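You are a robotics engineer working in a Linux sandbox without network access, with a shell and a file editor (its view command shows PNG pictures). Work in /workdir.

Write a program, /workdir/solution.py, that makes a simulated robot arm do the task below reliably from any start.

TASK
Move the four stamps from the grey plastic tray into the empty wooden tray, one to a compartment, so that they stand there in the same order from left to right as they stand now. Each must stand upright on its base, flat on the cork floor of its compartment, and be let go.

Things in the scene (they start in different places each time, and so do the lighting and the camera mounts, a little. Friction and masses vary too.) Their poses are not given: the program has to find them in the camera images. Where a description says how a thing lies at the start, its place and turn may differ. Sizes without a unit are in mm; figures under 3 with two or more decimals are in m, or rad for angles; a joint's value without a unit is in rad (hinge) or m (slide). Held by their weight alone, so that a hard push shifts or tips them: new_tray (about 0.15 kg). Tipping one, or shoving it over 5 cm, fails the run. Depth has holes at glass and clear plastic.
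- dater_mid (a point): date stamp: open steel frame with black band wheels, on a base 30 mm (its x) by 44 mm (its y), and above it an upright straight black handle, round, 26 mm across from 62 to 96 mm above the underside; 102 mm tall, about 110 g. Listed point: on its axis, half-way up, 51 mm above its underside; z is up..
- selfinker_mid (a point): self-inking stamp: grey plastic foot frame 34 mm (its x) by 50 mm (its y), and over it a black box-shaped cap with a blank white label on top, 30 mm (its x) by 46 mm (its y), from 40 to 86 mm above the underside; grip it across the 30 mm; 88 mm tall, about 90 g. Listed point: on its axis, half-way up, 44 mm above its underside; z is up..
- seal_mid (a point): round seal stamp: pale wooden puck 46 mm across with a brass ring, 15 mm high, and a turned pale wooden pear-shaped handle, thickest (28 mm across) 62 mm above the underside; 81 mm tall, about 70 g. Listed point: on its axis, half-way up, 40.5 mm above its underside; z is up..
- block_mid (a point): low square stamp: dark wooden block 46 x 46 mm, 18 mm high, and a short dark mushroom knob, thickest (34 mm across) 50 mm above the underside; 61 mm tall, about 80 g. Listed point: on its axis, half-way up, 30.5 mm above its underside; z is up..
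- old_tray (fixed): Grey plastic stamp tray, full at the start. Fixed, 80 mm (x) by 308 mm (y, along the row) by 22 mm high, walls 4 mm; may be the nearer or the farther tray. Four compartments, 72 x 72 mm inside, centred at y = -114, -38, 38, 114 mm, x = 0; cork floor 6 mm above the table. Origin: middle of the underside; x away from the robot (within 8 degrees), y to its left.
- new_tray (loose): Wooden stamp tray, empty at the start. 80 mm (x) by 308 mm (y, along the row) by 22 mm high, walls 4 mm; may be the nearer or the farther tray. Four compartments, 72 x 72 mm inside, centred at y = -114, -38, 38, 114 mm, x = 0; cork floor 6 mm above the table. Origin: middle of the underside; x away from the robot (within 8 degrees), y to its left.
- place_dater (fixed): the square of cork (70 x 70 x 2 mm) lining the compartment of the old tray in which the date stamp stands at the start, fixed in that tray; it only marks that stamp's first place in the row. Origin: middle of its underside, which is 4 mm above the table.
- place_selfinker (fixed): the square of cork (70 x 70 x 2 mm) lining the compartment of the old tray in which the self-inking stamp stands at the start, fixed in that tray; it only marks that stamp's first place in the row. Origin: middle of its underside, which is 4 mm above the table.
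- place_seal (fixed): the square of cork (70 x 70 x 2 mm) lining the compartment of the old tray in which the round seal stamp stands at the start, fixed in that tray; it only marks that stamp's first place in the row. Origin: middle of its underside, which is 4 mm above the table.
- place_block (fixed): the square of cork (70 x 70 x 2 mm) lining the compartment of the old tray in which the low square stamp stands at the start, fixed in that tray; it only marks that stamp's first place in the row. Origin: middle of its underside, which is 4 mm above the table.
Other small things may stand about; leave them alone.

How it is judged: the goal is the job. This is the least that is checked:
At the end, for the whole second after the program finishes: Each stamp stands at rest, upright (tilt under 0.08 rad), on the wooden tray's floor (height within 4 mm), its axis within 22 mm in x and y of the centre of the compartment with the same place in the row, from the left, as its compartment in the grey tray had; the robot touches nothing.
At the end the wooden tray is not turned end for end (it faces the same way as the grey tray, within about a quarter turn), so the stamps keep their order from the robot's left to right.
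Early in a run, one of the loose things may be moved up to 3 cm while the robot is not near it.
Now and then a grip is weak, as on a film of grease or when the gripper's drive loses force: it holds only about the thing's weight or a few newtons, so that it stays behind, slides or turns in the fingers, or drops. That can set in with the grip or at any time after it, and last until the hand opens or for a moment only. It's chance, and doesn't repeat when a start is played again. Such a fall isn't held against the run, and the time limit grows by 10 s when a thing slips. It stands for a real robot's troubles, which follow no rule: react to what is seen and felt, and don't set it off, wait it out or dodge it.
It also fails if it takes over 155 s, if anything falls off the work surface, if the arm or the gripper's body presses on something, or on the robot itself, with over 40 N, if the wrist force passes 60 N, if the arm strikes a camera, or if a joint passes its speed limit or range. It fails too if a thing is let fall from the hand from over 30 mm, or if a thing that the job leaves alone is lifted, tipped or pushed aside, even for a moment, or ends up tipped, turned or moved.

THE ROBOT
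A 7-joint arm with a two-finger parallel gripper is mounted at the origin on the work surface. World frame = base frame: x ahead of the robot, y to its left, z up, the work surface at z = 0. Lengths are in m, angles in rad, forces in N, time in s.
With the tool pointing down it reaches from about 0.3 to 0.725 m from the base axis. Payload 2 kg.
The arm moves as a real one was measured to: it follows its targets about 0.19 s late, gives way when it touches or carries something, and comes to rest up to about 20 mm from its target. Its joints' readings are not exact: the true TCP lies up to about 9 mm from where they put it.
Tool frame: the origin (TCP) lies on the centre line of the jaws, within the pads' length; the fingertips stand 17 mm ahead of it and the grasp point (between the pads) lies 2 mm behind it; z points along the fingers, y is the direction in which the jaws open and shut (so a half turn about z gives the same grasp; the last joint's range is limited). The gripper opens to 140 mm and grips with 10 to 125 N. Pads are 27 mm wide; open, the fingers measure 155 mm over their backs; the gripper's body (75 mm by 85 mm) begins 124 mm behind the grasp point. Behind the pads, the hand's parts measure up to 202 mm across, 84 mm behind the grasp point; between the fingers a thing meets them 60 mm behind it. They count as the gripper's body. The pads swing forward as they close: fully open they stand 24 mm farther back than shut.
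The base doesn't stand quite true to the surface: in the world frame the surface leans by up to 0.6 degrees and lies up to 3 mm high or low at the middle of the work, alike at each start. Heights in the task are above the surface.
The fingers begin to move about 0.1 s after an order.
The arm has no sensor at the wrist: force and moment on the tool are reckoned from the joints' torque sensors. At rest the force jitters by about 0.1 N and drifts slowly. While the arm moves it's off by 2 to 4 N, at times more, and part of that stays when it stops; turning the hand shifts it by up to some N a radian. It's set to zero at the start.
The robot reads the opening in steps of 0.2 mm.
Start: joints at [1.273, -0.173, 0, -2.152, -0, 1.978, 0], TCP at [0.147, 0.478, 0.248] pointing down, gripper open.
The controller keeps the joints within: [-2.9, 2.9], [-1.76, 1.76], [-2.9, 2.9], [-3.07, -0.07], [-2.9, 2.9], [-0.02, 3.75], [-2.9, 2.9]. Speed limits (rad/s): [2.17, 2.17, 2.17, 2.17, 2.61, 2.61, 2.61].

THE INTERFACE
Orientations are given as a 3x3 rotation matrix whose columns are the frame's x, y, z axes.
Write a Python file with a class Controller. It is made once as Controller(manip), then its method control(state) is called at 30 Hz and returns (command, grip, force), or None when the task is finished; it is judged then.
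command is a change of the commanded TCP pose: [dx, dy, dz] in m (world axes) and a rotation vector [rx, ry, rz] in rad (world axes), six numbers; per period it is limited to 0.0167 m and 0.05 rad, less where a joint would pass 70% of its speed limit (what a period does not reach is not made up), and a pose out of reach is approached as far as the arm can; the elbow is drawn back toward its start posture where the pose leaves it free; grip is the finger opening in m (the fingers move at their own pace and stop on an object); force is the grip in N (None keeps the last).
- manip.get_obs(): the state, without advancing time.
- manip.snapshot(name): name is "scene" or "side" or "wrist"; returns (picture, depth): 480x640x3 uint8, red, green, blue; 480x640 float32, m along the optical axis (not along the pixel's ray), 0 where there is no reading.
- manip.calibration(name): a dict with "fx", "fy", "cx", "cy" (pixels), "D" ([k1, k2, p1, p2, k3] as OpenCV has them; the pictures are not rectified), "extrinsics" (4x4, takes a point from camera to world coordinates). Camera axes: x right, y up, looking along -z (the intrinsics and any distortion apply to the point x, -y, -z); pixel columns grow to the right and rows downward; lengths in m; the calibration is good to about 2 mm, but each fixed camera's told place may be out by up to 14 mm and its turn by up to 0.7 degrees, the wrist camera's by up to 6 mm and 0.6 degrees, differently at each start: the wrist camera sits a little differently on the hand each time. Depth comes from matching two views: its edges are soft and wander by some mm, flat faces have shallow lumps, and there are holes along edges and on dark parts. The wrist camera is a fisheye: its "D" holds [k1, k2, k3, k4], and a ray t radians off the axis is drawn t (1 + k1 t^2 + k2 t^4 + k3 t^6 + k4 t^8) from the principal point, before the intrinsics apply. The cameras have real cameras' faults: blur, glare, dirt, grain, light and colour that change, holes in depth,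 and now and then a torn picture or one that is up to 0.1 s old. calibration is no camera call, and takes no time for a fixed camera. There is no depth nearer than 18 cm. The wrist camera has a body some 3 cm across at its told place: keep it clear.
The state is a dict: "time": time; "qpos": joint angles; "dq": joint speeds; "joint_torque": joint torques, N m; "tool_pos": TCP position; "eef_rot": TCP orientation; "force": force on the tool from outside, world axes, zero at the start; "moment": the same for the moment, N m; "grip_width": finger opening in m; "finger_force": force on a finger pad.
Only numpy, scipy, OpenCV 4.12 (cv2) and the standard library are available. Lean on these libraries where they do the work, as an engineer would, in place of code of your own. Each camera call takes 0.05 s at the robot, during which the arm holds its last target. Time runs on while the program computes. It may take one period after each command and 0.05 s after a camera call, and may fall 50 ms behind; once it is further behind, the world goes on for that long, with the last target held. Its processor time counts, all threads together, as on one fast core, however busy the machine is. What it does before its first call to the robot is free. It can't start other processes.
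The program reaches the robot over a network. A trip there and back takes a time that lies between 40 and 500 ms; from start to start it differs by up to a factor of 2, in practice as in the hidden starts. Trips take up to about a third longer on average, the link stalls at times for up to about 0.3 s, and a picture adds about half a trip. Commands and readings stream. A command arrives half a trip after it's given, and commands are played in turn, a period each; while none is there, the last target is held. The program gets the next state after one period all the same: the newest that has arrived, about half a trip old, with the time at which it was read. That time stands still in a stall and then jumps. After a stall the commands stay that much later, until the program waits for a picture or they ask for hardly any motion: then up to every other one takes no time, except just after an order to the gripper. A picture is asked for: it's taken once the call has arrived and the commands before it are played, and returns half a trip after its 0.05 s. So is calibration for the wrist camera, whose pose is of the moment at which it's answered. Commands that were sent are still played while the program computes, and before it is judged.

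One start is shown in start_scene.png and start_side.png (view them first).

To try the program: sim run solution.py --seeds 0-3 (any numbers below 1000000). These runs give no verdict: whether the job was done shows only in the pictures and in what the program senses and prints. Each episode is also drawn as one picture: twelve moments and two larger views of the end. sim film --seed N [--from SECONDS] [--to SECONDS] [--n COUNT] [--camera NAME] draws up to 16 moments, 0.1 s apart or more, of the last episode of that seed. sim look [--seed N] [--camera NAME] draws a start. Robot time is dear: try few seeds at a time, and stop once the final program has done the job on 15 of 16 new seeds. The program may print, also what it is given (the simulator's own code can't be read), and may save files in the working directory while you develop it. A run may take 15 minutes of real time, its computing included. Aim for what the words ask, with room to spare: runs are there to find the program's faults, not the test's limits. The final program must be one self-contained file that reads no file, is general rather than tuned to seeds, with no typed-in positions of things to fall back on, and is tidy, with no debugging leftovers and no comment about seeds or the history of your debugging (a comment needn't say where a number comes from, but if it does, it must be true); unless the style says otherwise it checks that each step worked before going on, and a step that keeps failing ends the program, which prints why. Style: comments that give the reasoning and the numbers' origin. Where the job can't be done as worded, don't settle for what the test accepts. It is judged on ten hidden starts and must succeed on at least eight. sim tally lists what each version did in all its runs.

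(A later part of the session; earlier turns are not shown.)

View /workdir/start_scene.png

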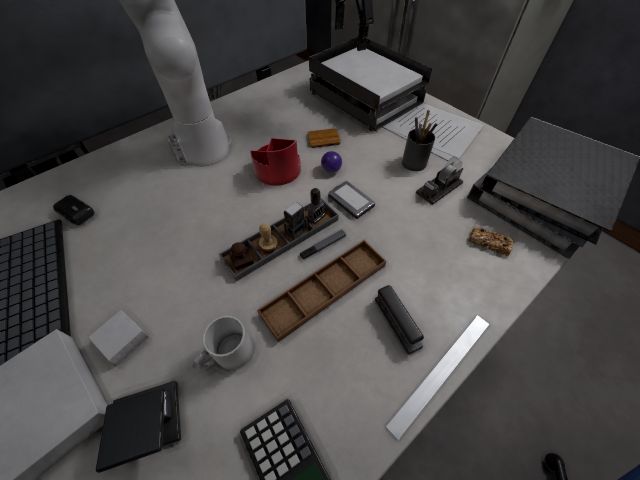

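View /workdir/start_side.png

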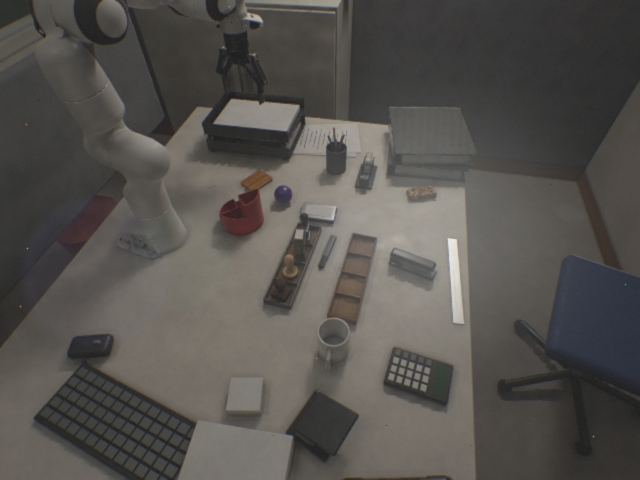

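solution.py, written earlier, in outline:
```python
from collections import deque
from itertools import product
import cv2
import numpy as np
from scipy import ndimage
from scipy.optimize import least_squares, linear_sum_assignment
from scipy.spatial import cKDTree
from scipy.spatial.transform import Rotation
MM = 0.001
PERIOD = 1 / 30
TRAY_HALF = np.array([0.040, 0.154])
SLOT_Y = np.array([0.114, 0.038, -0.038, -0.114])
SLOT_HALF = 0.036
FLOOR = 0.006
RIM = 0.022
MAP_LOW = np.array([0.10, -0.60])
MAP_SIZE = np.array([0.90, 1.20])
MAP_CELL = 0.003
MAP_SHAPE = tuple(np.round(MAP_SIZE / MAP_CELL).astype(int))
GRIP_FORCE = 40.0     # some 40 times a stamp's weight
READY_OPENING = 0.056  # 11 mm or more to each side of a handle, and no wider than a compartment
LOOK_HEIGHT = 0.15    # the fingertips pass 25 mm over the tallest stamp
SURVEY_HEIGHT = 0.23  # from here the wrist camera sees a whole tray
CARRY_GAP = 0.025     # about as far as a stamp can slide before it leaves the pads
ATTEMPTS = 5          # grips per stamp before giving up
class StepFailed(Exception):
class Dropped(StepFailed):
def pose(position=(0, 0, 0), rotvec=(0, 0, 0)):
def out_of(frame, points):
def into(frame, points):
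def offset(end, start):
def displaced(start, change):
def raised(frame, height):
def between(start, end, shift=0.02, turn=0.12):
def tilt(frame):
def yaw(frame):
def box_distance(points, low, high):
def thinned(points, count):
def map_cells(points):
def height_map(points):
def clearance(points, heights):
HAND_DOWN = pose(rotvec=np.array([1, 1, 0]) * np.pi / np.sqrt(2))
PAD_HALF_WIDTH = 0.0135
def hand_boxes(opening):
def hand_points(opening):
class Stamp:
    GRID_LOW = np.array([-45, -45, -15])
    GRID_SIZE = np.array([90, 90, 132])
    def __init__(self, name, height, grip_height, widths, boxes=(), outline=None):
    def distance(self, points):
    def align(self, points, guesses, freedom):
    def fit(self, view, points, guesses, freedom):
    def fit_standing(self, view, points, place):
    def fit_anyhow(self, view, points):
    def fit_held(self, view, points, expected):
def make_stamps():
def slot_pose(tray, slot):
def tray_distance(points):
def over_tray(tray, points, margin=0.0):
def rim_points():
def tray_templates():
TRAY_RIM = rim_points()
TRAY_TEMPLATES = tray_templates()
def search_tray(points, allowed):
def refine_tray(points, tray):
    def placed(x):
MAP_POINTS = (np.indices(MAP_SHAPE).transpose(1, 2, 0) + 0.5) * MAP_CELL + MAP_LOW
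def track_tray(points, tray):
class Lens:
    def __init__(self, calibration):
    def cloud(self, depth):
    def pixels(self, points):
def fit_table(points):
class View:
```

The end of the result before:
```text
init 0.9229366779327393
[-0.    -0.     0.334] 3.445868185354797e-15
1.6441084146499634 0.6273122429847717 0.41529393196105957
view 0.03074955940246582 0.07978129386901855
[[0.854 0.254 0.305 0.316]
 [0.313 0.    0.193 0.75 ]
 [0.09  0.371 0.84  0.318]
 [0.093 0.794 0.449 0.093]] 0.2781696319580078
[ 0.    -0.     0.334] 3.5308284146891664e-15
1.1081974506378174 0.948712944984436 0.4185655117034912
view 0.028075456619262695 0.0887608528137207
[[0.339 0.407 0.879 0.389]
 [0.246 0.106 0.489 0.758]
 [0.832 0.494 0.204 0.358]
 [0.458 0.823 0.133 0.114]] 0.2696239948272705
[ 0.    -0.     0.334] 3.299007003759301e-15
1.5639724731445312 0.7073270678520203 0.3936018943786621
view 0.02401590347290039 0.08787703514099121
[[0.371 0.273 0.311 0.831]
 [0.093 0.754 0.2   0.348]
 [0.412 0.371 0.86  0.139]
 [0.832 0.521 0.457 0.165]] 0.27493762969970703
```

```bash
cd /workdir; time sim run dev/wrap.py --seeds 0-1
```

```text
seed 0: ran (89.48 s, 3.7 s of it while the program computed)
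  peaks (forces smoothed over 0.04 s; joint_speed as a share of its limit): {'wrist_N': 8.44, 'joint_speed': 0.45}
  printed:
      5.9 s  from the left: block stamp, self-inking stamp, seal, date stamp
      9.2 s     #2 fit_standing block stamp 0.88 [507.  42.   7.] tilt 0.01 yaw -101
     15.7 s     #3 fit_held block stamp 0.93 [507.  47.  41.] tilt 0.05 yaw -102 d=[-2.3  2.8  0.4] swing 0.04
     18.0 s     #4 fit_held block stamp 0.94 [646. 115.  45.] tilt 0.06 yaw -88 d=[-0.5  0.  -0.1] swing 0.05
     22.4 s     touch dz 0.7 lateral [-2.9 -1.2]
     26.7 s     #5 fit_standing block stamp 0.87 [649. 110.   7.] tilt 0.00 yaw 3
     26.7 s  block stamp: in place, -1, -2 mm off the middle
     29.4 s     #6 fit_standing self-inking stamp 0.83 [491. -35.   6.] tilt 0.01 yaw 1
     36.9 s     #8 fit_held self-inking stamp 0.84 [489. -29.  44.] tilt 0.04 yaw -0 d=[-5.3  4.   0.1] swing 0.03
     40.4 s     #9 fit_held self-inking stamp 0.84 [655.  42.  48.] tilt 0.03 yaw 2 d=[ 3.1 -0.1 -0.2] swing 0.02
     44.9 s     touch dz 0.1 lateral [-6.  -0.2]
     47.5 s     #10 fit_standing self-inking stamp 0.84 [648.  35.   6.] tilt 0.02 yaw 0
     47.5 s  self-inking stamp: in place, -6, -2 mm off the middle
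     49.9 s     #11 fit_standing seal 0.88 [ 480. -108.    7.] tilt 0.01 yaw -80
     57.3 s     #12 fit_held seal 0.90 [ 480. -105.   43.] tilt 0.01 yaw -81 d=[-1.3  0.6 -0.5] swing 0.01
     59.7 s     #13 fit_held seal 0.90 [655. -37.  45.] tilt 0.02 yaw -86 d=[0.  0.3 0.1] swing 0.01
     62.6 s     touch dz 0.8 lateral [ 3.3 -1.3]
     65.3 s     #14 fit_standing seal 0.87 [661. -41.   7.] tilt 0.01 yaw 40
     65.3 s  seal: in place, 3, -2 mm off the middle
     68.3 s     #15 fit_standing date stamp 0.87 [ 474. -179.    6.] tilt 0.02 yaw 3
     75.1 s     #16 fit_held date stamp 0.91 [ 473. -176.   46.] tilt 0.01 yaw -3 d=[-0.4  2.  -0.4] swing 0.02
     78.0 s     #17 fit_held date stamp 0.92 [ 659. -109.   46.] tilt 0.02 yaw -3 d=[0.2 0.1 0. ] swing 0.02
     82.2 s     touch dz -0.2 lateral [ 2.1 -0.5]
     85.7 s     #18 fit_standing date stamp 0.87 [ 664. -117.    6.] tilt 0.02 yaw 1
     85.7 s  date stamp: in place, 2, -2 mm off the middle
     87.8 s     #19 fit_standing date stamp 0.89 [ 666. -116.    6.] tilt 0.02 yaw -5
     87.8 s     #19 fit_standing self-inking stamp 0.81 [648.  31.   6.] tilt 0.01 yaw 3
     87.8 s     #19 fit_standing seal 0.84 [662. -43.   6.] tilt 0.02 yaw -44
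     87.8 s     #19 fit_standing block stamp 0.82 [648. 108.   6.] tilt 0.01 yaw -86
     87.8 s  done: all four stamps stand in the wooden tray
    /workdir/dev/data/r21845998.pkl
seed 1: ran (96.02 s, 3.79 s of it while the program computed)
  peaks (forces smoothed over 0.04 s; joint_speed as a share of its limit): {'wrist_N': 8.48, 'joint_speed': 0.38}
  printed:
      6.2 s  from the left: seal, block stamp, date stamp, self-inking stamp
      9.8 s     #2 fit_standing seal 0.90 [606.   1.   6.] tilt 0.01 yaw 4
     17.2 s     #3 fit_held seal 0.92 [602.   2.  50.] tilt 0.00 yaw 1 d=[-0.7  0.8 -0.5] swing 0.01
     20.2 s     #4 fit_held seal 0.92 [445. 167.  47.] tilt 0.01 yaw -3 d=[0.3 0.2 0.1] swing 0.00
     23.5 s     touch dz 0.5 lateral [3.3 2. ]
     26.6 s     #5 fit_standing seal 0.89 [456. 174.   7.] tilt 0.01 yaw 28
     26.6 s  seal: in place, 3, 2 mm off the middle
     30.8 s     #6 fit_standing block stamp 0.89 [614. -84.   6.] tilt 0.01 yaw 15
     37.8 s     #7 fit_held block stamp 0.93 [614. -82.  39.] tilt 0.08 yaw 17 d=[-3.8  0.5 -0.4] swing 0.07
     43.3 s     #9 fit_held block stamp 0.94 [446.  95.  48.] tilt 0.04 yaw -2 d=[ 0.5 -0.5  0. ] swing 0.05
     46.3 s     touch dz 1.7 lateral [5.7 0.7]
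     50.4 s     #10 fit_standing block stamp 0.89 [454.  96.   6.] tilt 0.00 yaw -91
     50.4 s  block stamp: in place, 5, -1 mm off the middle
     54.4 s     #11 fit_standing date stamp 0.86 [ 622. -158.    6.] tilt 0.01 yaw 21
     60.4 s     #13 fit_held date stamp 0.92 [ 623. -157.   40.] tilt 0.04 yaw 19 d=[ 1.2 -0.7 -0.5] swing 0.03
     65.5 s     #15 fit_held date stamp 0.93 [444.  20.  47.] tilt 0.01 yaw -6 d=[-1.4  0.6  0.2] swing 0.01
     68.4 s     touch dz -0.3 lateral [5.2 3.1]
     71.4 s     #16 fit_standing date stamp 0.85 [450.  23.   6.] tilt 0.01 yaw -2
     71.4 s  date stamp: in place, 5, 4 mm off the middle
     75.8 s     #18 fit_standing self-inking stamp 0.84 [ 629. -234.    6.] tilt 0.00 yaw 14
     83.0 s     #19 fit_held self-inking stamp 0.85 [ 631. -236.   42.] tilt 0.02 yaw 14 d=[-0.9 -0.6 -0.5] swing 0.03
     86.9 s     #20 fit_held self-inking stamp 0.83 [434. -60.  47.] tilt 0.01 yaw -1 d=[-1.7 -0.6  0.2] swing 0.02
     89.7 s     touch dz -0.1 lateral [ 5.1 -0.4]
     92.5 s     #21 fit_standing self-inking stamp 0.86 [447. -60.   6.] tilt 0.00 yaw -0
     92.5 s  self-inking stamp: in place, 6, -3 mm off the middle
     94.3 s     #22 fit_standing date stamp 0.87 [450.  24.   6.] tilt 0.03 yaw -8
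     94.3 s     #22 fit_standing self-inking stamp 0.78 [448. -59.   6.] tilt 0.00 yaw -5
     94.3 s     #22 fit_standing seal 0.85 [454. 172.   6.] tilt 0.01 yaw 41
     94.3 s     #22 fit_standing block stamp 0.84 [453.  95.   6.] tilt 0.01 yaw -0
     94.3 s  done: all four stamps stand in the wooden tray
    /workdir/dev/data/r21846332.pkl
seed 0 drawn, picture: /workdir/pics/film_8_0.png
seed 1 drawn, picture: /workdir/pics/film_8_1.png
2 run

real	2m10.235s
user	0m0.034s
sys	0m0.003s
```

View /workdir/pics/film_8_1.png

```bash
cd /workdir/dev; cat > tl.py <<'E'
import sys; sys.path.insert(0,'..')
import pickle
from solution import *
np.set_printoptions(precision=1,suppress=True,linewidth=200)
D=pickle.load(open(sys.argv[1],'rb')); a,b=float(sys.argv[2]),float(sys.argv[3])
for st,g,tr,op,h in D['log'][::int(sys.argv[4])]:
    if a<st['time']<b:
        m=pose(st['tool_pos']); m[:3,:3]=st['eef_rot']; e=offset(m,g)
        print('%.2f'%st['time'],g[:3,3]*1e3,'e',e[:3]*1e3,np.degrees(e[3:]),'tr',tr[:3]*1e3,np.degrees(tr[3:]),'dq %.3f'%abs(st['dq']).max(),'F',st['force'],'w %.1f/%.0f %.0f'%(st['grip_width']*1e3,op*1e3,st['finger_force']))
E
python3 tl.py data/r21846332.pkl 26.6 50.5 5
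```

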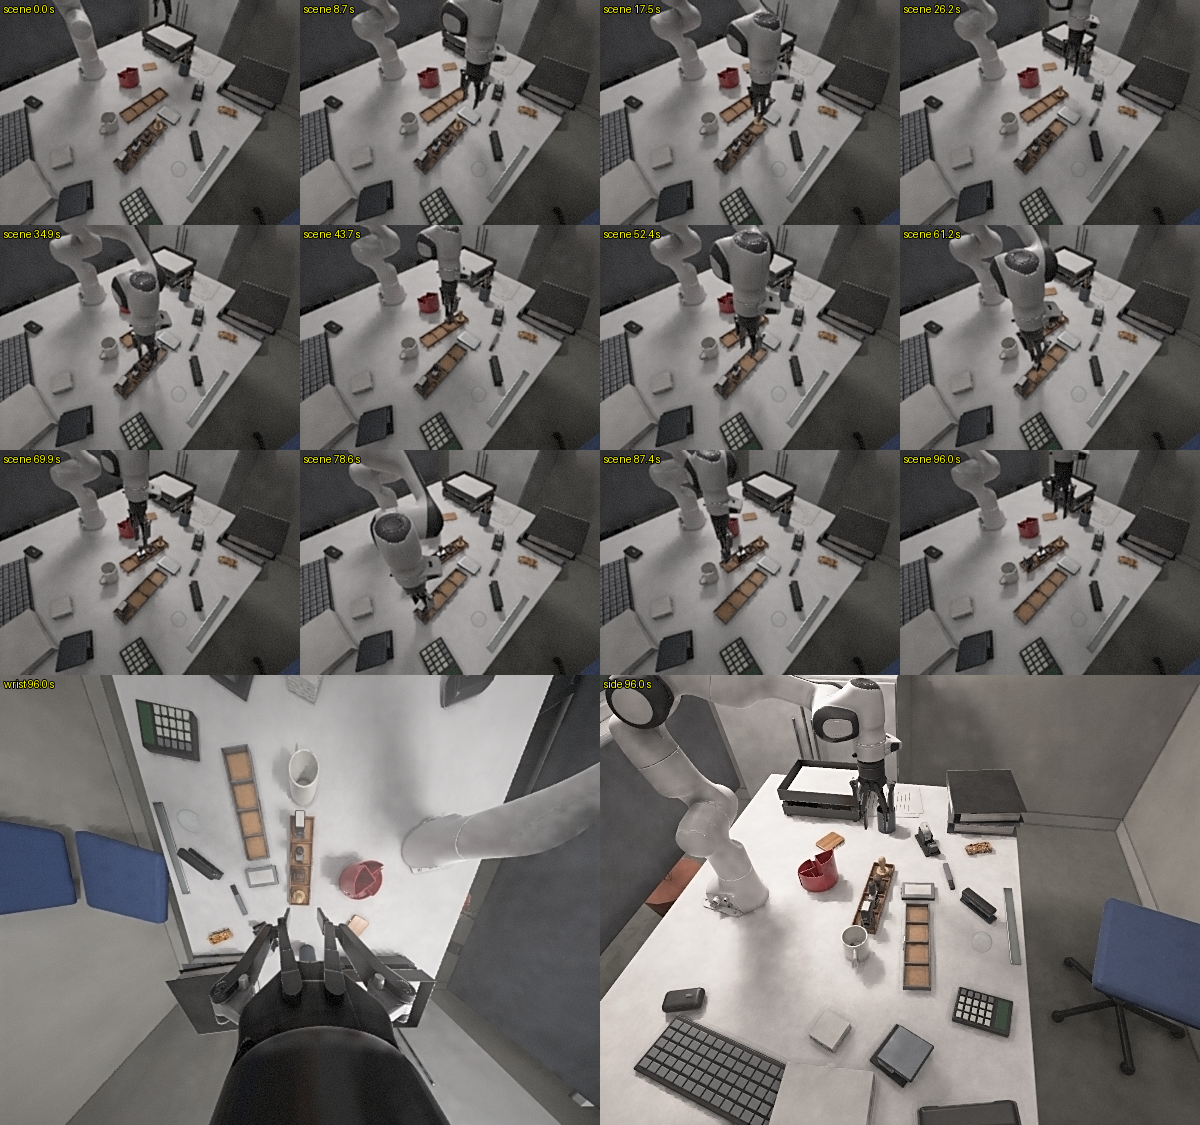

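```text
26.95 [462.9 229.5 158.3] e [-9.  15.3 -0.4] [-0.   0.3 -0.1] tr [ 2.3 -1.   3.7] [-1.   0.8 -0.9] dq 0.001 F [ 1.9  1.8 -0.5] w 56.1/56 0
27.10 [483.1 196.9 158.5] e [-29.2  47.9  -0.7] [-0.   0.3 -0.1] tr [ 2.2 -1.1  3.8] [-1.   0.7 -0.9] dq 0.001 F [ 1.9  1.7 -0.5] w 56.1/56 0
27.27 [510.1 153.4 158.9] e [-55.   89.3  -1. ] [-0.   0.3 -0.4] tr [ 2.2 -1.1  3.8] [-1.   0.6 -0.9] dq 0.090 F [ 1.5  3.1 -1.2] w 56.1/56 0
27.43 [540.2 104.9 159.3] e [-76.8 124.9  -0.8] [ 0.1  0.2 -1.6] tr [ 2.2 -1.1  3.8] [-1.   0.5 -0.6] dq 0.263 F [ 0.   4.2 -0.6] w 56.1/56 0
27.62 [569.5  57.6 159.6] e [-83.3 136.1  -0. ] [ 0.2 -0.  -2. ] tr [ 2.  -1.2  3.6] [-1.1  0.5 -0.1] dq 0.535 F [-0.2  2.7  0.1] w 56.1/56 0
27.77 [594.2  17.7 160. ] e [-82.5 133.3   0.6] [ 0.2 -0.2 -2.1] tr [ 1.9 -1.3  3.2] [-1.1  0.5  0.3] dq 0.645 F [0.5 2.8 0.8] w 56.1/56 0
27.94 [610.6  -8.7 160.2] e [-67.6 105.4   1.3] [-0.1 -0.5 -1.8] tr [ 2.1 -1.2  2.7] [-1.1  0.6  0.8] dq 0.635 F [ 0.4  3.2 -0.8] w 56.1/56 0
28.12 [615.1 -16.  160.2] e [-43.4  61.5   1.6] [-0.7 -0.6 -1.3] tr [ 2.9 -0.7  2.2] [-1.   0.8  1.2] dq 0.529 F [ 1.8  1.7 -0.3] w 56.1/56 0
28.27 [615.1 -16.  160.2] e [-22.   23.9   1. ] [-1.4 -0.5 -0.8] tr [ 4.  -0.   1.8] [-0.7  0.9  1.5] dq 0.458 F [ 2.2  0.2 -0.1] w 56.1/56 0
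28.43 [615.1 -16.  160.2] e [-7.3  1.3 -0.6] [-1.6 -0.2 -0.3] tr [5.1 0.7 1.7] [-0.3  1.   1.6] dq 0.308 F [ 1.5 -0.9 -0.1] w 56.1/56 0
28.61 [615.1 -16.  160.2] e [-0.3 -4.8 -2.7] [-1.7  0.1  0.1] tr [5.9 1.4 2.1] [0.2 1.  1.7] dq 0.115 F [ 1.5  0.2 -0.2] w 56.1/56 0
28.77 [615.1 -16.  160.2] e [ 1.5 -2.1 -3. ] [-1.5  0.3  0.4] tr [5.6 2.2 2.9] [0.6 1.  1.6] dq 0.057 F [ 1.4  0.4 -0.9] w 56.1/56 0
28.94 [615.1 -16.  160.2] e [ 2.6 -0.2 -2.2] [-1.1  0.4  0.6] tr [5.  2.4 3.6] [0.9 0.9 1.4] dq 0.065 F [ 1.5  0.8 -1.4] w 56.1/56 0
29.09 [615.1 -16.  160.2] e [ 3.3 -0.1 -1.6] [-0.7  0.4  0.6] tr [4.2 2.4 4.1] [1.1 0.8 1.3] dq 0.067 F [ 1.9  1.2 -1.4] w 56.1/56 0
29.27 [615.1 -16.  160.2] e [ 3.6  0.2 -1.3] [-0.3  0.4  0.5] tr [3.3 2.4 4.4] [1.3 0.7 1.1] dq 0.057 F [ 1.8  1.4 -1.4] w 56.1/56 0
29.44 [615.1 -16.  160.2] e [ 3.6  0.2 -1.4] [-0.   0.4  0.4] tr [2.3 2.4 4.8] [1.3 0.6 1. ] dq 0.050 F [ 1.5  1.2 -1.5] w 56.1/56 0
29.60 [615.1 -16.  160.2] e [ 3.6  0.2 -1.5] [0.2 0.4 0.2] tr [1.3 2.3 5.2] [1.3 0.5 0.9] dq 0.044 F [ 1.7  1.3 -1.1] w 56.1/56 0
29.77 [615.1 -16.  160.2] e [ 3.6  0.  -1.6] [0.3 0.4 0.2] tr [0.4 2.3 5.6] [1.2 0.4 0.9] dq 0.038 F [ 1.6  1.2 -1.2] w 56.1/56 0
29.93 [615.1 -16.  160.2] e [ 3.6  0.1 -1.7] [0.4 0.4 0.2] tr [-0.6  2.3  6.1] [1.1 0.3 0.8] dq 0.034 F [ 1.6  1.2 -1.2] w 56.1/56 0
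30.11 [615.1 -16.  160.2] e [ 3.5  0.4 -1.8] [0.5 0.4 0.2] tr [-1.5  2.2  6.6] [1.  0.2 0.8] dq 0.030 F [ 1.3  1.  -0.9] w 56.1/56 0
30.27 [615.1 -16.  160.2] e [ 3.5  0.9 -1.9] [0.5 0.4 0.2] tr [-2.5  2.   7.1] [0.9 0.1 0.8] dq 0.028 F [ 1.6  1.4 -1.2] w 56.1/56 0
30.45 [615.1 -16.6 160.2] e [ 3.6  2.  -1.9] [0.6 0.4 0.1] tr [-3.5  1.8  7.5] [ 0.7 -0.   0.7] dq 0.025 F [ 1.9  1.7 -1.2] w 56.1/60 0
31.21 [614.9 -32.2 160.2] e [ 4.6 18.8  0.8] [ 0.7  0.2 -3.3] tr [-4.6  1.8  7.2] [ 0.5 -0.1  0.7] dq 0.001 F [ 2.1  2.  -1.5] w 56.1/60 0
31.38 [614.5 -58.4 160.3] e [ 4.9 44.8  0.7] [ 0.5  0.3 -9.1] tr [-5.7  1.8  7. ] [ 0.3 -0.1  0.7] dq 0.018 F [ 2.2  2.3 -1.4] w 60.0/60 0
31.54 [614.2 -80.1 160.3] e [ 4.3 59.4  0.5] [  0.4   0.4 -11.9] tr [-6.8  1.8  6.9] [ 0.1 -0.2  0.7] dq 0.545 F [ 1.7  3.1 -1. ] w 60.0/60 0
31.70 [614.2 -84.7 159. ] e [ 2.8 42.1  1.7] [ 0.4  0.3 -8.5] tr [-7.5  1.8  6.8] [-0.  -0.2  0.7] dq 0.768 F [ 0.7  3.3 -0.8] w 60.0/60 0
31.84 [614.2 -84.7 146. ] e [ 0.9 19.7 14.7] [ 0.4  0.3 -4.8] tr [-7.7  1.8  6.9] [-0.2 -0.3  0.7] dq 0.675 F [0.1 2.1 0.3] w 60.0/60 0
32.05 [614.2 -84.7 123.9] e [-1.6  1.4 36.4] [ 0.5  0.3 -1.5] tr [-7.5  0.9  7. ] [-0.3 -0.4  0.9] dq 0.146 F [1.5 2.7 0.4] w 60.0/60 0
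32.19 [614.2 -84.7  98.9] e [-4.6  2.3 57.8] [ 0.5  0.6 -1. ] tr [-6.7  0.5  7. ] [-0.4 -0.5  1.2] dq 0.117 F [1.  2.4 0.6] w 60.0/60 0
32.38 [614.2 -84.7  76.9] e [-8.2  5.  65.7] [ 0.5  0.6 -0.7] tr [-5.5 -0.2  7. ] [-0.6 -0.6  1.4] dq 0.295 F [0.7 3.  1.8] w 60.0/60 0
32.54 [614.2 -84.7  63.9] e [-9.7  5.4 55.8] [ 0.4  0.5 -0.4] tr [-4.4 -0.8  7. ] [-0.7 -0.8  1.6] dq 0.364 F [-0.3  2.   1.6] w 60.0/60 0
32.71 [614.2 -84.7  62.6] e [-9.6  4.9 31. ] [ 0.2  0.4 -0.2] tr [-3.2 -1.4  7. ] [-0.8 -0.9  1.6] dq 0.317 F [0.1 2.  1.7] w 60.0/60 0
32.88 [614.2 -84.7  62.6] e [-9.  4. 11.] [-0.   0.5  0. ] tr [-2. -2.  7.] [-0.8 -1.   1.7] dq 0.175 F [0.6 1.8 0.3] w 60.0/60 0
33.04 [614.2 -84.7  62.6] e [-7.9  3.2  3.4] [-0.1  0.4  0.1] tr [-0.8 -2.5  6.7] [-0.7 -1.1  1.6] dq 0.038 F [0.4 1.7 0.7] w 60.0/60 0
33.21 [614.2 -84.7  62.6] e [-6.7  2.7  3.5] [-0.2  0.2  0.2] tr [ 0.3 -3.   6.2] [-0.7 -1.2  1.6] dq 0.022 F [0.1 1.7 1.2] w 60.0/60 0
33.38 [614.2 -84.7  62.6] e [-5.9  2.2  3.7] [-0.1  0.   0.2] tr [ 1.4 -3.4  5.5] [-0.7 -1.2  1.6] dq 0.019 F [-0.1  1.5  0.9] w 60.0/60 0
33.53 [614.2 -84.7  62.6] e [-5.3  1.8  3.9] [-0.1 -0.1  0.1] tr [ 2.4 -3.8  4.8] [-0.7 -1.2  1.6] dq 0.018 F [-0.4  1.8  0.7] w 60.0/60 0
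33.70 [614.2 -84.7  62.6] e [-5.   1.5  3.9] [-0.1 -0.1  0.1] tr [ 3.5 -4.1  4. ] [-0.7 -1.2  1.6] dq 0.016 F [-0.4  1.7  0.5] w 60.0/60 0
33.88 [614.2 -84.7  62.6] e [-4.8  1.2  4. ] [-0.1 -0.2  0.1] tr [ 4.5 -4.4  3.2] [-0.7 -1.2  1.6] dq 0.013 F [-0.4  1.8  0.5] w 60.0/60 0
34.04 [614.2 -84.7  62.6] e [-4.7  1.1  3.7] [-0.1 -0.2  0.1] tr [ 5.5 -4.6  2.4] [-0.7 -1.2  1.6] dq 0.011 F [-0.2  1.6  0.4] w 60.0/60 0
34.19 [614.2 -84.7  62.6] e [-4.6  1.   2.9] [-0.1 -0.2  0.1] tr [ 6.6 -4.8  1.6] [-0.7 -1.2  1.6] dq 0.013 F [-0.1  1.8  0.6] w 60.0/60 0
34.33 [614.2 -84.7  62.6] e [-4.5  0.8  1.9] [-0.1 -0.2  0.1] tr [ 7.5 -5.   1.1] [-0.7 -1.2  1.6] dq 0.014 F [-0.2  1.4  1. ] w 60.0/60 0
34.55 [614.2 -84.7  62.6] e [-4.1  0.7  0.6] [-0.1 -0.2  0.1] tr [ 8.7 -5.2  0.9] [-0.7 -1.2  1.5] dq 0.019 F [-0.3  1.4  1.3] w 60.0/60 0
34.71 [614.2 -84.7  62.6] e [-3.2  0.5  0.1] [-0.1 -0.2  0.2] tr [ 9.6 -5.4  0.8] [-0.6 -1.1  1.5] dq 0.021 F [-0.4  1.2  1.2] w 60.0/60 0
34.88 [614.2 -84.7  62.6] e [-1.8  0.2 -0.3] [-0.1 -0.2  0.2] tr [10.3 -5.5  0.8] [-0.6 -1.1  1.4] dq 0.028 F [-0.2  1.4  1. ] w 60.0/60 0
35.03 [614.2 -84.7  62.6] e [-0.4  0.  -0.5] [-0.1 -0.3  0.2] tr [10.5 -5.5  0.9] [-0.6 -1.   1.4] dq 0.028 F [-0.3  1.3  1.1] w 60.0/60 0
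35.20 [614.2 -84.7  62.6] e [ 1.  -0.2 -0.7] [-0.1 -0.4  0.2] tr [10.5 -5.5  1. ] [-0.6 -1.   1.4] dq 0.024 F [-0.3  1.7  1.4] w 60.0/55 0
35.38 [614.2 -84.7  62.6] e [ 2.1 -0.4 -0.8] [-0.1 -0.4  0.2] tr [10.5 -5.5  1. ] [-0.6 -1.   1.4] dq 0.016 F [-0.6  1.5  1.2] w 60.0/42 0
35.53 [614.2 -84.7  62.6] e [ 2.7 -0.5 -0.8] [-0.1 -0.4  0.2] tr [10.5 -5.5  1. ] [-0.6 -1.   1.4] dq 0.007 F [-0.7  1.4  1.2] w 55.4/30 0
35.71 [614.2 -84.7  62.6] e [ 2.9 -0.5 -0.8] [-0.1 -0.4  0.2] tr [10.5 -5.5  1. ] [-0.6 -1.   1.4] dq 0.006 F [-0.7  1.4  1.2] w 41.7/0 0
35.88 [614.2 -84.7  62.6] e [ 3.  -1.3 -0.6] [-0.1 -0.5  0.2] tr [10.5 -5.5  1. ] [-0.6 -1.   1.4] dq 0.014 F [-5.2  2.2  7.6] w 30.6/0 40
36.04 [614.2 -84.7  72.9] e [  3.   -1.3 -10.9] [-0.1 -0.5  0.2] tr [ 9.7 -5.1  1. ] [-0.6 -0.8  1.3] dq 0.004 F [-4.6  2.   6.2] w 30.6/0 39
36.18 [614.2 -84.7  92.2] e [  3.   -1.3 -30.1] [-0.1 -0.5  0.2] tr [ 8.9 -4.8  1. ] [-0.5 -0.7  1.3] dq 0.004 F [-4.5  2.   6.4] w 30.6/0 39
36.35 [614.2 -84.7 102.5] e [  3.8  -1.2 -39.8] [-0.1 -0.5  0.2] tr [ 8.  -4.4  1. ] [-0.5 -0.6  1.2] dq 0.035 F [-0.9  1.7 -0.2] w 30.6/0 39
36.53 [614.2 -84.7 102.5] e [  9.   -1.1 -32.1] [-0.1 -0.8  0.3] tr [ 6.7 -4.2  1. ] [-0.5 -0.4  1.1] dq 0.188 F [ 0.5  1.4 -2.7] w 30.6/0 39
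36.71 [614.2 -84.7 102.5] e [ 11.6  -1.  -16.4] [-0.1 -0.9  0.3] tr [ 5.4 -4.1  1. ] [-0.5 -0.2  1. ] dq 0.157 F [ 1.3  0.9 -0.6] w 30.6/0 39
36.88 [614.2 -84.7 102.5] e [10.8 -0.8 -8.2] [-0.  -0.9  0.3] tr [ 4.3 -4.   1.7] [-0.4  0.1  1. ] dq 0.053 F [ 0.9  0.8 -0.8] w 30.6/0 39
37.04 [614.2 -84.7 102.5] e [ 9.  -0.6 -8.2] [ 0.  -0.6  0.3] tr [ 3.3 -3.9  2.5] [-0.4  0.3  0.9] dq 0.030 F [ 1.7  0.2 -0.9] w 30.6/0 39
37.19 [614.2 -84.7 102.5] e [ 7.6 -0.5 -8.6] [ 0.1 -0.4  0.3] tr [ 2.4 -3.9  3.5] [-0.5  0.4  0.8] dq 0.027 F [ 1.7  0.5 -0.9] w 30.6/0 39
37.83 [614.  -84.5 102.5] e [ 4.7 -0.3 -8.4] [0.2 0.2 0.4] tr [ 1.6 -3.8  4.6] [-0.5  0.5  0.7] dq 0.004 F [ 2.1  0.8 -1.2] w 30.6/0 39
38.03 [608.4 -78.7 102.5] e [10.3 -6.1 -8.2] [0.2 0.2 0.9] tr [ 1.3 -4.1  5.8] [-0.5  0.4  0.7] dq 0.001 F [ 2.1  0.9 -1.4] w 30.6/0 39
38.20 [596.2 -65.9 102.3] e [ 22.5 -18.8  -7.8] [0.2 0.2 2.1] tr [ 0.9 -4.5  7.1] [-0.5  0.4  0.7] dq 0.007 F [ 2.2  0.8 -1.6] w 30.6/0 39
38.38 [579.  -47.7 102. ] e [ 39.5 -34.7  -5.8] [0.3 0.2 4. ] tr [ 0.4 -4.9  8.2] [-0.5  0.4  0.7] dq 0.052 F [ 3.  -0.5 -1.6] w 30.6/0 39
38.53 [558.2 -25.8 101.7] e [ 54.1 -48.6  -4.1] [0.7 0.5 5.4] tr [-0.3 -5.6  9.2] [-0.6  0.4  0.7] dq 0.246 F [ 2.9  0.1 -1.1] w 30.6/0 39
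38.69 [535.5  -1.9 101.4] e [ 61.7 -58.4  -2.4] [1.  1.2 6.3] tr [-1.  -6.3 10. ] [-0.8  0.2  0.7] dq 0.367 F [ 3.   1.1 -0.3] w 30.6/0 39
38.87 [512.5  22.3 101. ] e [ 63.  -61.2   0. ] [1.1 1.9 6.7] tr [-1.8 -6.9 10.5] [-1.  -0.2  0.7] dq 0.497 F [ 2.7  1.1 -1.3] w 30.6/0 39
38.92 [490.8  45.2 100.7] e [ 78.2 -77.    0.9] [1.1 2.  8.3] tr [-2.  -7.2 10.5] [-1.1 -0.4  0.7] dq 0.523 F [ 2.9  0.6 -0.7] w 30.6/0 39
39.20 [471.9  65.  100.4] e [ 57.2 -55.6   2.7] [0.7 1.9 6.7] tr [-2.2 -7.3 10.4] [-1.1 -0.5  0.7] dq 0.457 F [ 0.8  3.5 -0.7] w 30.6/0 39
39.35 [457.5  80.2 100.2] e [ 59.5 -62.2   4.7] [0.6 1.7 7.6] tr [-2.5 -7.6  9.6] [-1.2 -0.9  0.7] dq 0.181 F [ 1.8  2.4 -1.1] w 30.6/0 39
39.52 [449.1  89.1 100. ] e [ 57.6 -65.3   4. ] [0.5 1.5 6.8] tr [-2.  -7.2  8.6] [-1.3 -1.3  0.7] dq 0.393 F [ 2.2  0.3 -0.3] w 30.6/0 39
39.71 [447.6  90.6 100.4] e [ 37.2 -41.7   1.8] [0.3 1.7 4.9] tr [-1.5 -6.7  8. ] [-1.4 -1.7  0.7] dq 0.500 F [ 0.8  1.9 -1.1] w 30.6/0 39
39.85 [447.6  90.6 100.4] e [ 21.1 -23.3   2. ] [-0.   1.5  3.6] tr [-1.3 -6.5  7.3] [-1.4 -2.1  0.7] dq 0.418 F [-0.1  1.7 -2.1] w 30.6/0 39
40.02 [447.6  90.6 100.4] e [ 5.7 -9.6  2.1] [-0.3  0.9  2.4] tr [-1.6 -6.   6.9] [-1.3 -2.2  0.5] dq 0.254 F [ 0.9  1.7 -1.5] w 30.6/0 39
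40.20 [447.6  90.6 100.4] e [-1.8 -4.3  1.9] [-0.4  0.4  1.7] tr [-1.7 -4.8  6.5] [-1.2 -2.3  0. ] dq 0.109 F [ 0.7  1.4 -0.6] w 30.6/0 39
40.37 [447.6  90.6 100.4] e [-2.7 -3.9  1.5] [-0.4 -0.   1.4] tr [-1.  -3.7  6.1] [-1.1 -2.4 -0.4] dq 0.072 F [ 0.4  1.3 -0.8] w 30.6/0 39
40.53 [447.6  90.6 100.4] e [-2.8 -3.8  0.6] [-0.3 -0.3  1.3] tr [-0.2 -2.7  5.8] [-1.  -2.3 -0.7] dq 0.040 F [ 0.5  1.6 -0.5] w 30.6/0 39
40.69 [447.6  90.6 100.4] e [-3.  -2.6 -0.1] [-0.3 -0.4  1. ] tr [ 0.5 -1.9  5.7] [-1.  -2.2 -1. ] dq 0.060 F [ 0.6  1.5 -0.2] w 30.6/0 39
40.86 [447.6  90.6 100.4] e [-3.  -1.  -0.4] [-0.3 -0.5  0.6] tr [ 1.3 -1.4  5.8] [-0.9 -2.1 -1.2] dq 0.055 F [ 0.8  1.8 -0.7] w 30.6/0 39
41.03 [447.6  90.6 100.4] e [-2.8 -0.1 -0.3] [-0.2 -0.6  0.2] tr [ 2.1 -1.3  5.9] [-0.8 -2.  -1.3] dq 0.043 F [ 1.2  1.4 -0.6] w 30.6/0 39
41.18 [447.6  90.6 100.4] e [-2.8  0.3 -0.3] [-0.2 -0.6 -0.1] tr [ 2.8 -1.4  6. ] [-0.8 -1.8 -1.3] dq 0.033 F [ 1.2  1.4 -0.5] w 30.6/0 39
41.37 [447.6  90.6 100.4] e [-2.8  0.5 -0.2] [-0.2 -0.6 -0.4] tr [ 3.6 -1.5  6. ] [-0.7 -1.6 -1.3] dq 0.030 F [ 1.1  1.5 -0.3] w 30.6/0 39
41.46 [447.6  90.6 100.4] e [-2.8  0.5 -0.2] [-0.1 -0.6 -0.4] tr [ 4.  -1.6  6.1] [-0.7 -1.5 -1.2] dq 0.031 F [ 0.8  1.6 -0.1] w 30.6/0 39
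41.71 [447.6  90.6 100.4] e [-2.7 -0.  -0.2] [-0.1 -0.6 -0.6] tr [ 4.8 -1.6  6.1] [-0.7 -1.4 -1. ] dq 0.032 F [ 0.6  1.8 -0.3] w 30.6/0 39
41.87 [447.6  90.6 100.4] e [-2.6 -0.3 -0.1] [-0.  -0.6 -0.6] tr [ 5.5 -1.6  6.2] [-0.7 -1.2 -0.9] dq 0.029 F [ 0.6  1.6 -0.1] w 30.6/0 39
42.03 [447.6  90.6 100.4] e [-2.5 -0.6 -0.1] [ 0.  -0.6 -0.7] tr [ 6.1 -1.4  6.2] [-0.6 -1.1 -0.7] dq 0.027 F [ 0.8  2.  -0.1] w 30.6/0 39
42.73 [447.6  90.6 100.4] e [0.1 0.3 1.9] [ 0.2 -0.8 -0.7] tr [ 6.5 -1.4  6. ] [-0.7 -0.9 -0.5] dq 0.010 F [-0.1  2.1 -1. ] w 30.6/0 39
43.32 [447.7  90.7  99.8] e [0.5 0.6 2.2] [ 0.2 -0.8 -0.7] tr [ 6.5 -1.5  5.6] [-0.7 -0.7 -0.3] dq 0.008 F [-0.4  2.  -1.1] w 30.6/0 39
43.48 [449.4  93.2  87.1] e [-1.1 -1.8 14.7] [ 0.2 -0.8 -0.8] tr [ 6.2 -1.8  5.5] [-0.8 -0.5 -0.1] dq 0.001 F [-0.3  2.  -1.1] w 30.6/0 39
43.67 [450.   94.   82.5] e [-1.9 -2.6 18.9] [ 0.2 -0.7 -0.9] tr [ 6.  -2.   5.4] [-0.8 -0.3  0.1] dq 0.026 F [-0.   1.7 -0.8] w 30.6/0 39
43.81 [450.   94.   82.5] e [-4.1 -2.1 14.4] [ 0.1 -0.2 -0.7] tr [ 6.2 -2.3  5.4] [-0.9 -0.1  0.3] dq 0.128 F [ 1.6  1.4 -0. ] w 30.6/0 39
43.97 [450.   94.   82.5] e [-6.  -1.   5.4] [-0.1  0.5 -0.4] tr [ 7.2 -2.3  5.3] [-0.9 -0.2  0.5] dq 0.136 F [0.6 0.9 0.3] w 30.6/0 39
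44.16 [450.   94.   82.5] e [-5.3 -0.7  1.3] [-0.2  0.9 -0.3] tr [ 8.4 -2.2  4.9] [-0.8 -0.4  0.6] dq 0.035 F [0.8 0.8 0.5] w 30.6/0 39
44.28 [450.   94.   82.5] e [-3.9 -0.8  1.8] [-0.2  0.8 -0.3] tr [ 9.4 -2.   4.5] [-0.8 -0.6  0.6] dq 0.018 F [ 0.7  1.  -0.5] w 30.6/0 39
44.49 [450.   94.   82.5] e [-2.5 -0.7  2.5] [-0.2  0.7 -0.3] tr [10.1 -1.8  3.9] [-0.8 -0.8  0.7] dq 0.022 F [ 0.3  1.1 -0.5] w 30.6/0 39
44.66 [450.   94.   82.5] e [-1.4 -0.5  2.4] [-0.1  0.5 -0.2] tr [10.6 -1.6  3.3] [-0.7 -1.   0.8] dq 0.026 F [ 0.5  0.9 -1.4] w 30.6/0 39
44.82 [450.   94.   82.5] e [-0.3 -0.2  2.1] [-0.1  0.3 -0.2] tr [10.8 -1.5  2.7] [-0.7 -1.1  0.8] dq 0.030 F [ 0.4  0.7 -1.7] w 30.6/0 39
45.00 [450.   94.   82.5] e [0.9 0.1 1.5] [-0.1  0.2 -0.2] tr [10.7 -1.5  2.2] [-0.7 -1.1  0.9] dq 0.026 F [ 0.6  0.3 -1.2] w 30.6/0 39
45.15 [450.   94.   75.8] e [1.5 0.3 7.6] [-0.1  0.1 -0.2] tr [10.7 -1.5  2.2] [-0.7 -1.1  0.9] dq 0.019 F [ 0.3  0.1 -1.2] w 30.6/0 39
45.30 [450.   94.   69.2] e [ 2.   0.4 13.9] [-0.   0.  -0.2] tr [10.7 -1.5  2.2] [-0.7 -1.1  0.9] dq 0.017 F [ 0.3  0.3 -0.9] w 30.6/0 39
45.48 [450.   94.   64.7] e [ 3.1  0.6 16.1] [-0.  -0.1 -0.1] tr [10.7 -1.5  2.2] [-0.7 -1.1  0.9] dq 0.071 F [ 1.1  0.6 -0.9] w 30.6/0 39
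45.65 [450.   94.   61.7] e [ 4.2  0.8 13.5] [-0.  -0.1 -0.1] tr [10.7 -1.5  2.2] [-0.7 -1.1  0.9] dq 0.106 F [ 0.6  0.3 -1. ] w 30.6/0 39
45.83 [450.   94.   58.7] e [4.9 0.8 9.7] [-0.   0.  -0.1] tr [10.7 -1.5  2.2] [-0.7 -1.1  0.9] dq 0.086 F [ 1.2 -0.5 -1. ] w 30.6/0 39
45.98 [450.   94.   55.7] e [5.2 0.9 8.7] [-0.   0.1 -0. ] tr [10.7 -1.5  2.2] [-0.7 -1.1  0.9] dq 0.050 F [ 0.1  0.2 -0.7] w 30.6/0 39
46.15 [450.   94.   52.7] e [5.6 0.7 9.5] [-0.1  0.1 -0. ] tr [10.7 -1.5  2.2] [-0.7 -1.1  0.9] dq 0.012 F [-2.3 -0.1  3.6] w 30.6/0 40
46.31 [450.   94.   58.2] e [5.7 0.7 4. ] [-0.1  0.1 -0. ] tr [10.7 -1.5  2.2] [-0.7 -1.1  0.9] dq 0.008 F [-2.2 -0.1  3.5] w 30.6/31 40
46.45 [450.   94.   58.2] e [5.6 0.7 3.9] [-0.1  0.1 -0. ] tr [10.7 -1.5  2.2] [-0.7 -1.1  0.9] dq 0.005 F [-2.8 -0.3  5.4] w 30.6/43 40
46.64 [450.   94.   58.2] e [5.6 0.7 3.8] [-0.1  0.   0. ] tr [10.7 -1.5  2.2] [-0.7 -1.1  0.9] dq 0.006 F [-3.7 -0.6  8.1] w 30.6/55 40
46.81 [450.   94.   58.2] e [5.8 0.8 3.5] [-0.1  0.   0. ] tr [10.7 -1.5  2.2] [-0.7 -1.1  0.9] dq 0.020 F [-0.4  0.2 -0. ] w 38.8/60 0
46.99 [450.   94.   58.8] e [6.3 1.  2.5] [-0. -0.  0.] tr [10.5 -1.6  2.2] [-0.7 -1.1  0.9] dq 0.007 F [-0.1  0.2  0.1] w 52.1/60 0
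47.16 [450.   94.   76.2] e [  6.4   1.  -14.8] [-0.  -0.1  0. ] tr [ 9.1 -1.8  2.2] [-0.7 -1.1  0.9] dq 0.005 F [-0.2  0.2  0.1] w 60.0/60 0
47.33 [450.   94.  107.4] e [  6.4   1.  -46.1] [-0.  -0.1  0. ] tr [ 7.8 -2.   2.2] [-0.7 -1.1  0.9] dq 0.005 F [-0.2  0.2 -0. ] w 60.0/60 0
47.50 [450.   94.  138.7] e [  6.6   1.1 -76.9] [-0.  -0.1  0. ] tr [ 6.5 -2.2  2.2] [-0.7 -1.1  0.9] dq 0.034 F [-0.2  0.1 -0.7] w 60.0/60 0
47.66 [450.  94. 156.] e [  9.1   1.7 -83.8] [ 0.  -0.6  0.1] tr [ 5.2 -2.5  2.2] [-0.7 -1.   0.9] dq 0.339 F [ 0.8 -0.  -2.7] w 60.0/60 0
47.80 [450.4 103.4 156.7] e [ 10.   -7.6 -59.7] [-0.1 -0.8 -0.1] tr [ 4.  -3.   2.3] [-0.7 -0.9  0.9] dq 0.546 F [ 1.8  1.5 -0.9] w 60.0/56 0
48.00 [451.4 131.  156.8] e [  9.4 -35.6 -18.8] [-0.2 -1.5 -0.6] tr [ 3.2 -3.5  3.2] [-0.7 -0.6  0.8] dq 0.389 F [2.3 2.1 1.4] w 60.0/56 0
48.15 [452.4 158.7 156.9] e [  6.5 -63.2  -3.2] [-0.2 -2.  -1. ] tr [ 2.2 -3.5  4. ] [-0.7 -0.2  0.7] dq 0.114 F [2.6 1.  2. ] w 56.1/56 0
48.33 [452.7 168.  156.9] e [  2.8 -63.5  -1.5] [-0.3 -1.8 -0. ] tr [ 0.9 -3.4  4.2] [-0.7  0.2  0.5] dq 0.164 F [2.5 0.  1.4] w 56.1/56 0
48.50 [452.7 168.  156.9] e [  0.4 -38.4   0.3] [-0.5 -1.6  1.1] tr [ 0.1 -3.4  4.4] [-0.5  0.6  0.4] dq 0.267 F [2.1 0.9 0.6] w 56.1/56 0
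48.64 [452.7 168.  156.9] e [ -0.5 -15.6   1.5] [-0.5 -1.3  1.6] tr [-0.1 -3.4  4. ] [-0.4  0.9  0.1] dq 0.188 F [0.3 2.4 0.6] w 56.1/56 0
48.81 [452.7 168.  156.9] e [-0.7 -5.6  0.7] [-0.5 -0.8  1.8] tr [ 0.  -2.1  3.8] [-0.3  1.1 -0.3] dq 0.072 F [1.  1.8 0.3] w 56.1/56 0
48.99 [452.7 168.  156.9] e [-0.9 -5.1 -0. ] [-0.5 -0.3  1.6] tr [ 0.2 -0.7  3.8] [-0.2  1.3 -0.7] dq 0.039 F [1.3 0.9 0.8] w 56.1/56 0
49.16 [452.7 168.  156.9] e [-1.  -5.1 -0.1] [-0.4  0.   1.3] tr [0.5 0.6 3.8] [-0.1  1.3 -1.1] dq 0.026 F [1.5 0.6 1.1] w 56.1/56 0
49.32 [452.7 168.  156.9] e [-0.6 -4.7 -0.1] [-0.3  0.2  0.9] tr [0.7 1.9 3.8] [ 0.   1.2 -1.4] dq 0.031 F [1.3 0.8 0.5] w 56.1/56 0
49.48 [452.7 168.  156.9] e [-0.  -4.  -0.1] [-0.2  0.3  0.5] tr [0.7 3.  3.9] [ 0.1  1.2 -1.5] dq 0.036 F [1.3 0.3 0.3] w 56.1/56 0
49.66 [452.7 168.  156.9] e [ 0.4 -3.  -0.2] [-0.1  0.3  0.1] tr [0.7 3.9 3.9] [ 0.1  1.1 -1.6] dq 0.038 F [1.2 0.4 0.9] w 56.1/56 0
49.83 [452.7 168.  156.9] e [ 0.3 -1.7 -0.1] [ 0.   0.3 -0.2] tr [0.6 4.5 4. ] [ 0.1  1.  -1.6] dq 0.032 F [ 1.4 -0.6  1. ] w 56.1/56 0
49.99 [452.7 168.  156.9] e [ 0.1 -0.6 -0. ] [ 0.   0.3 -0.3] tr [0.5 4.8 4. ] [ 0.1  0.9 -1.5] dq 0.025 F [ 1.3 -0.5  1. ] w 56.1/56 0
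```

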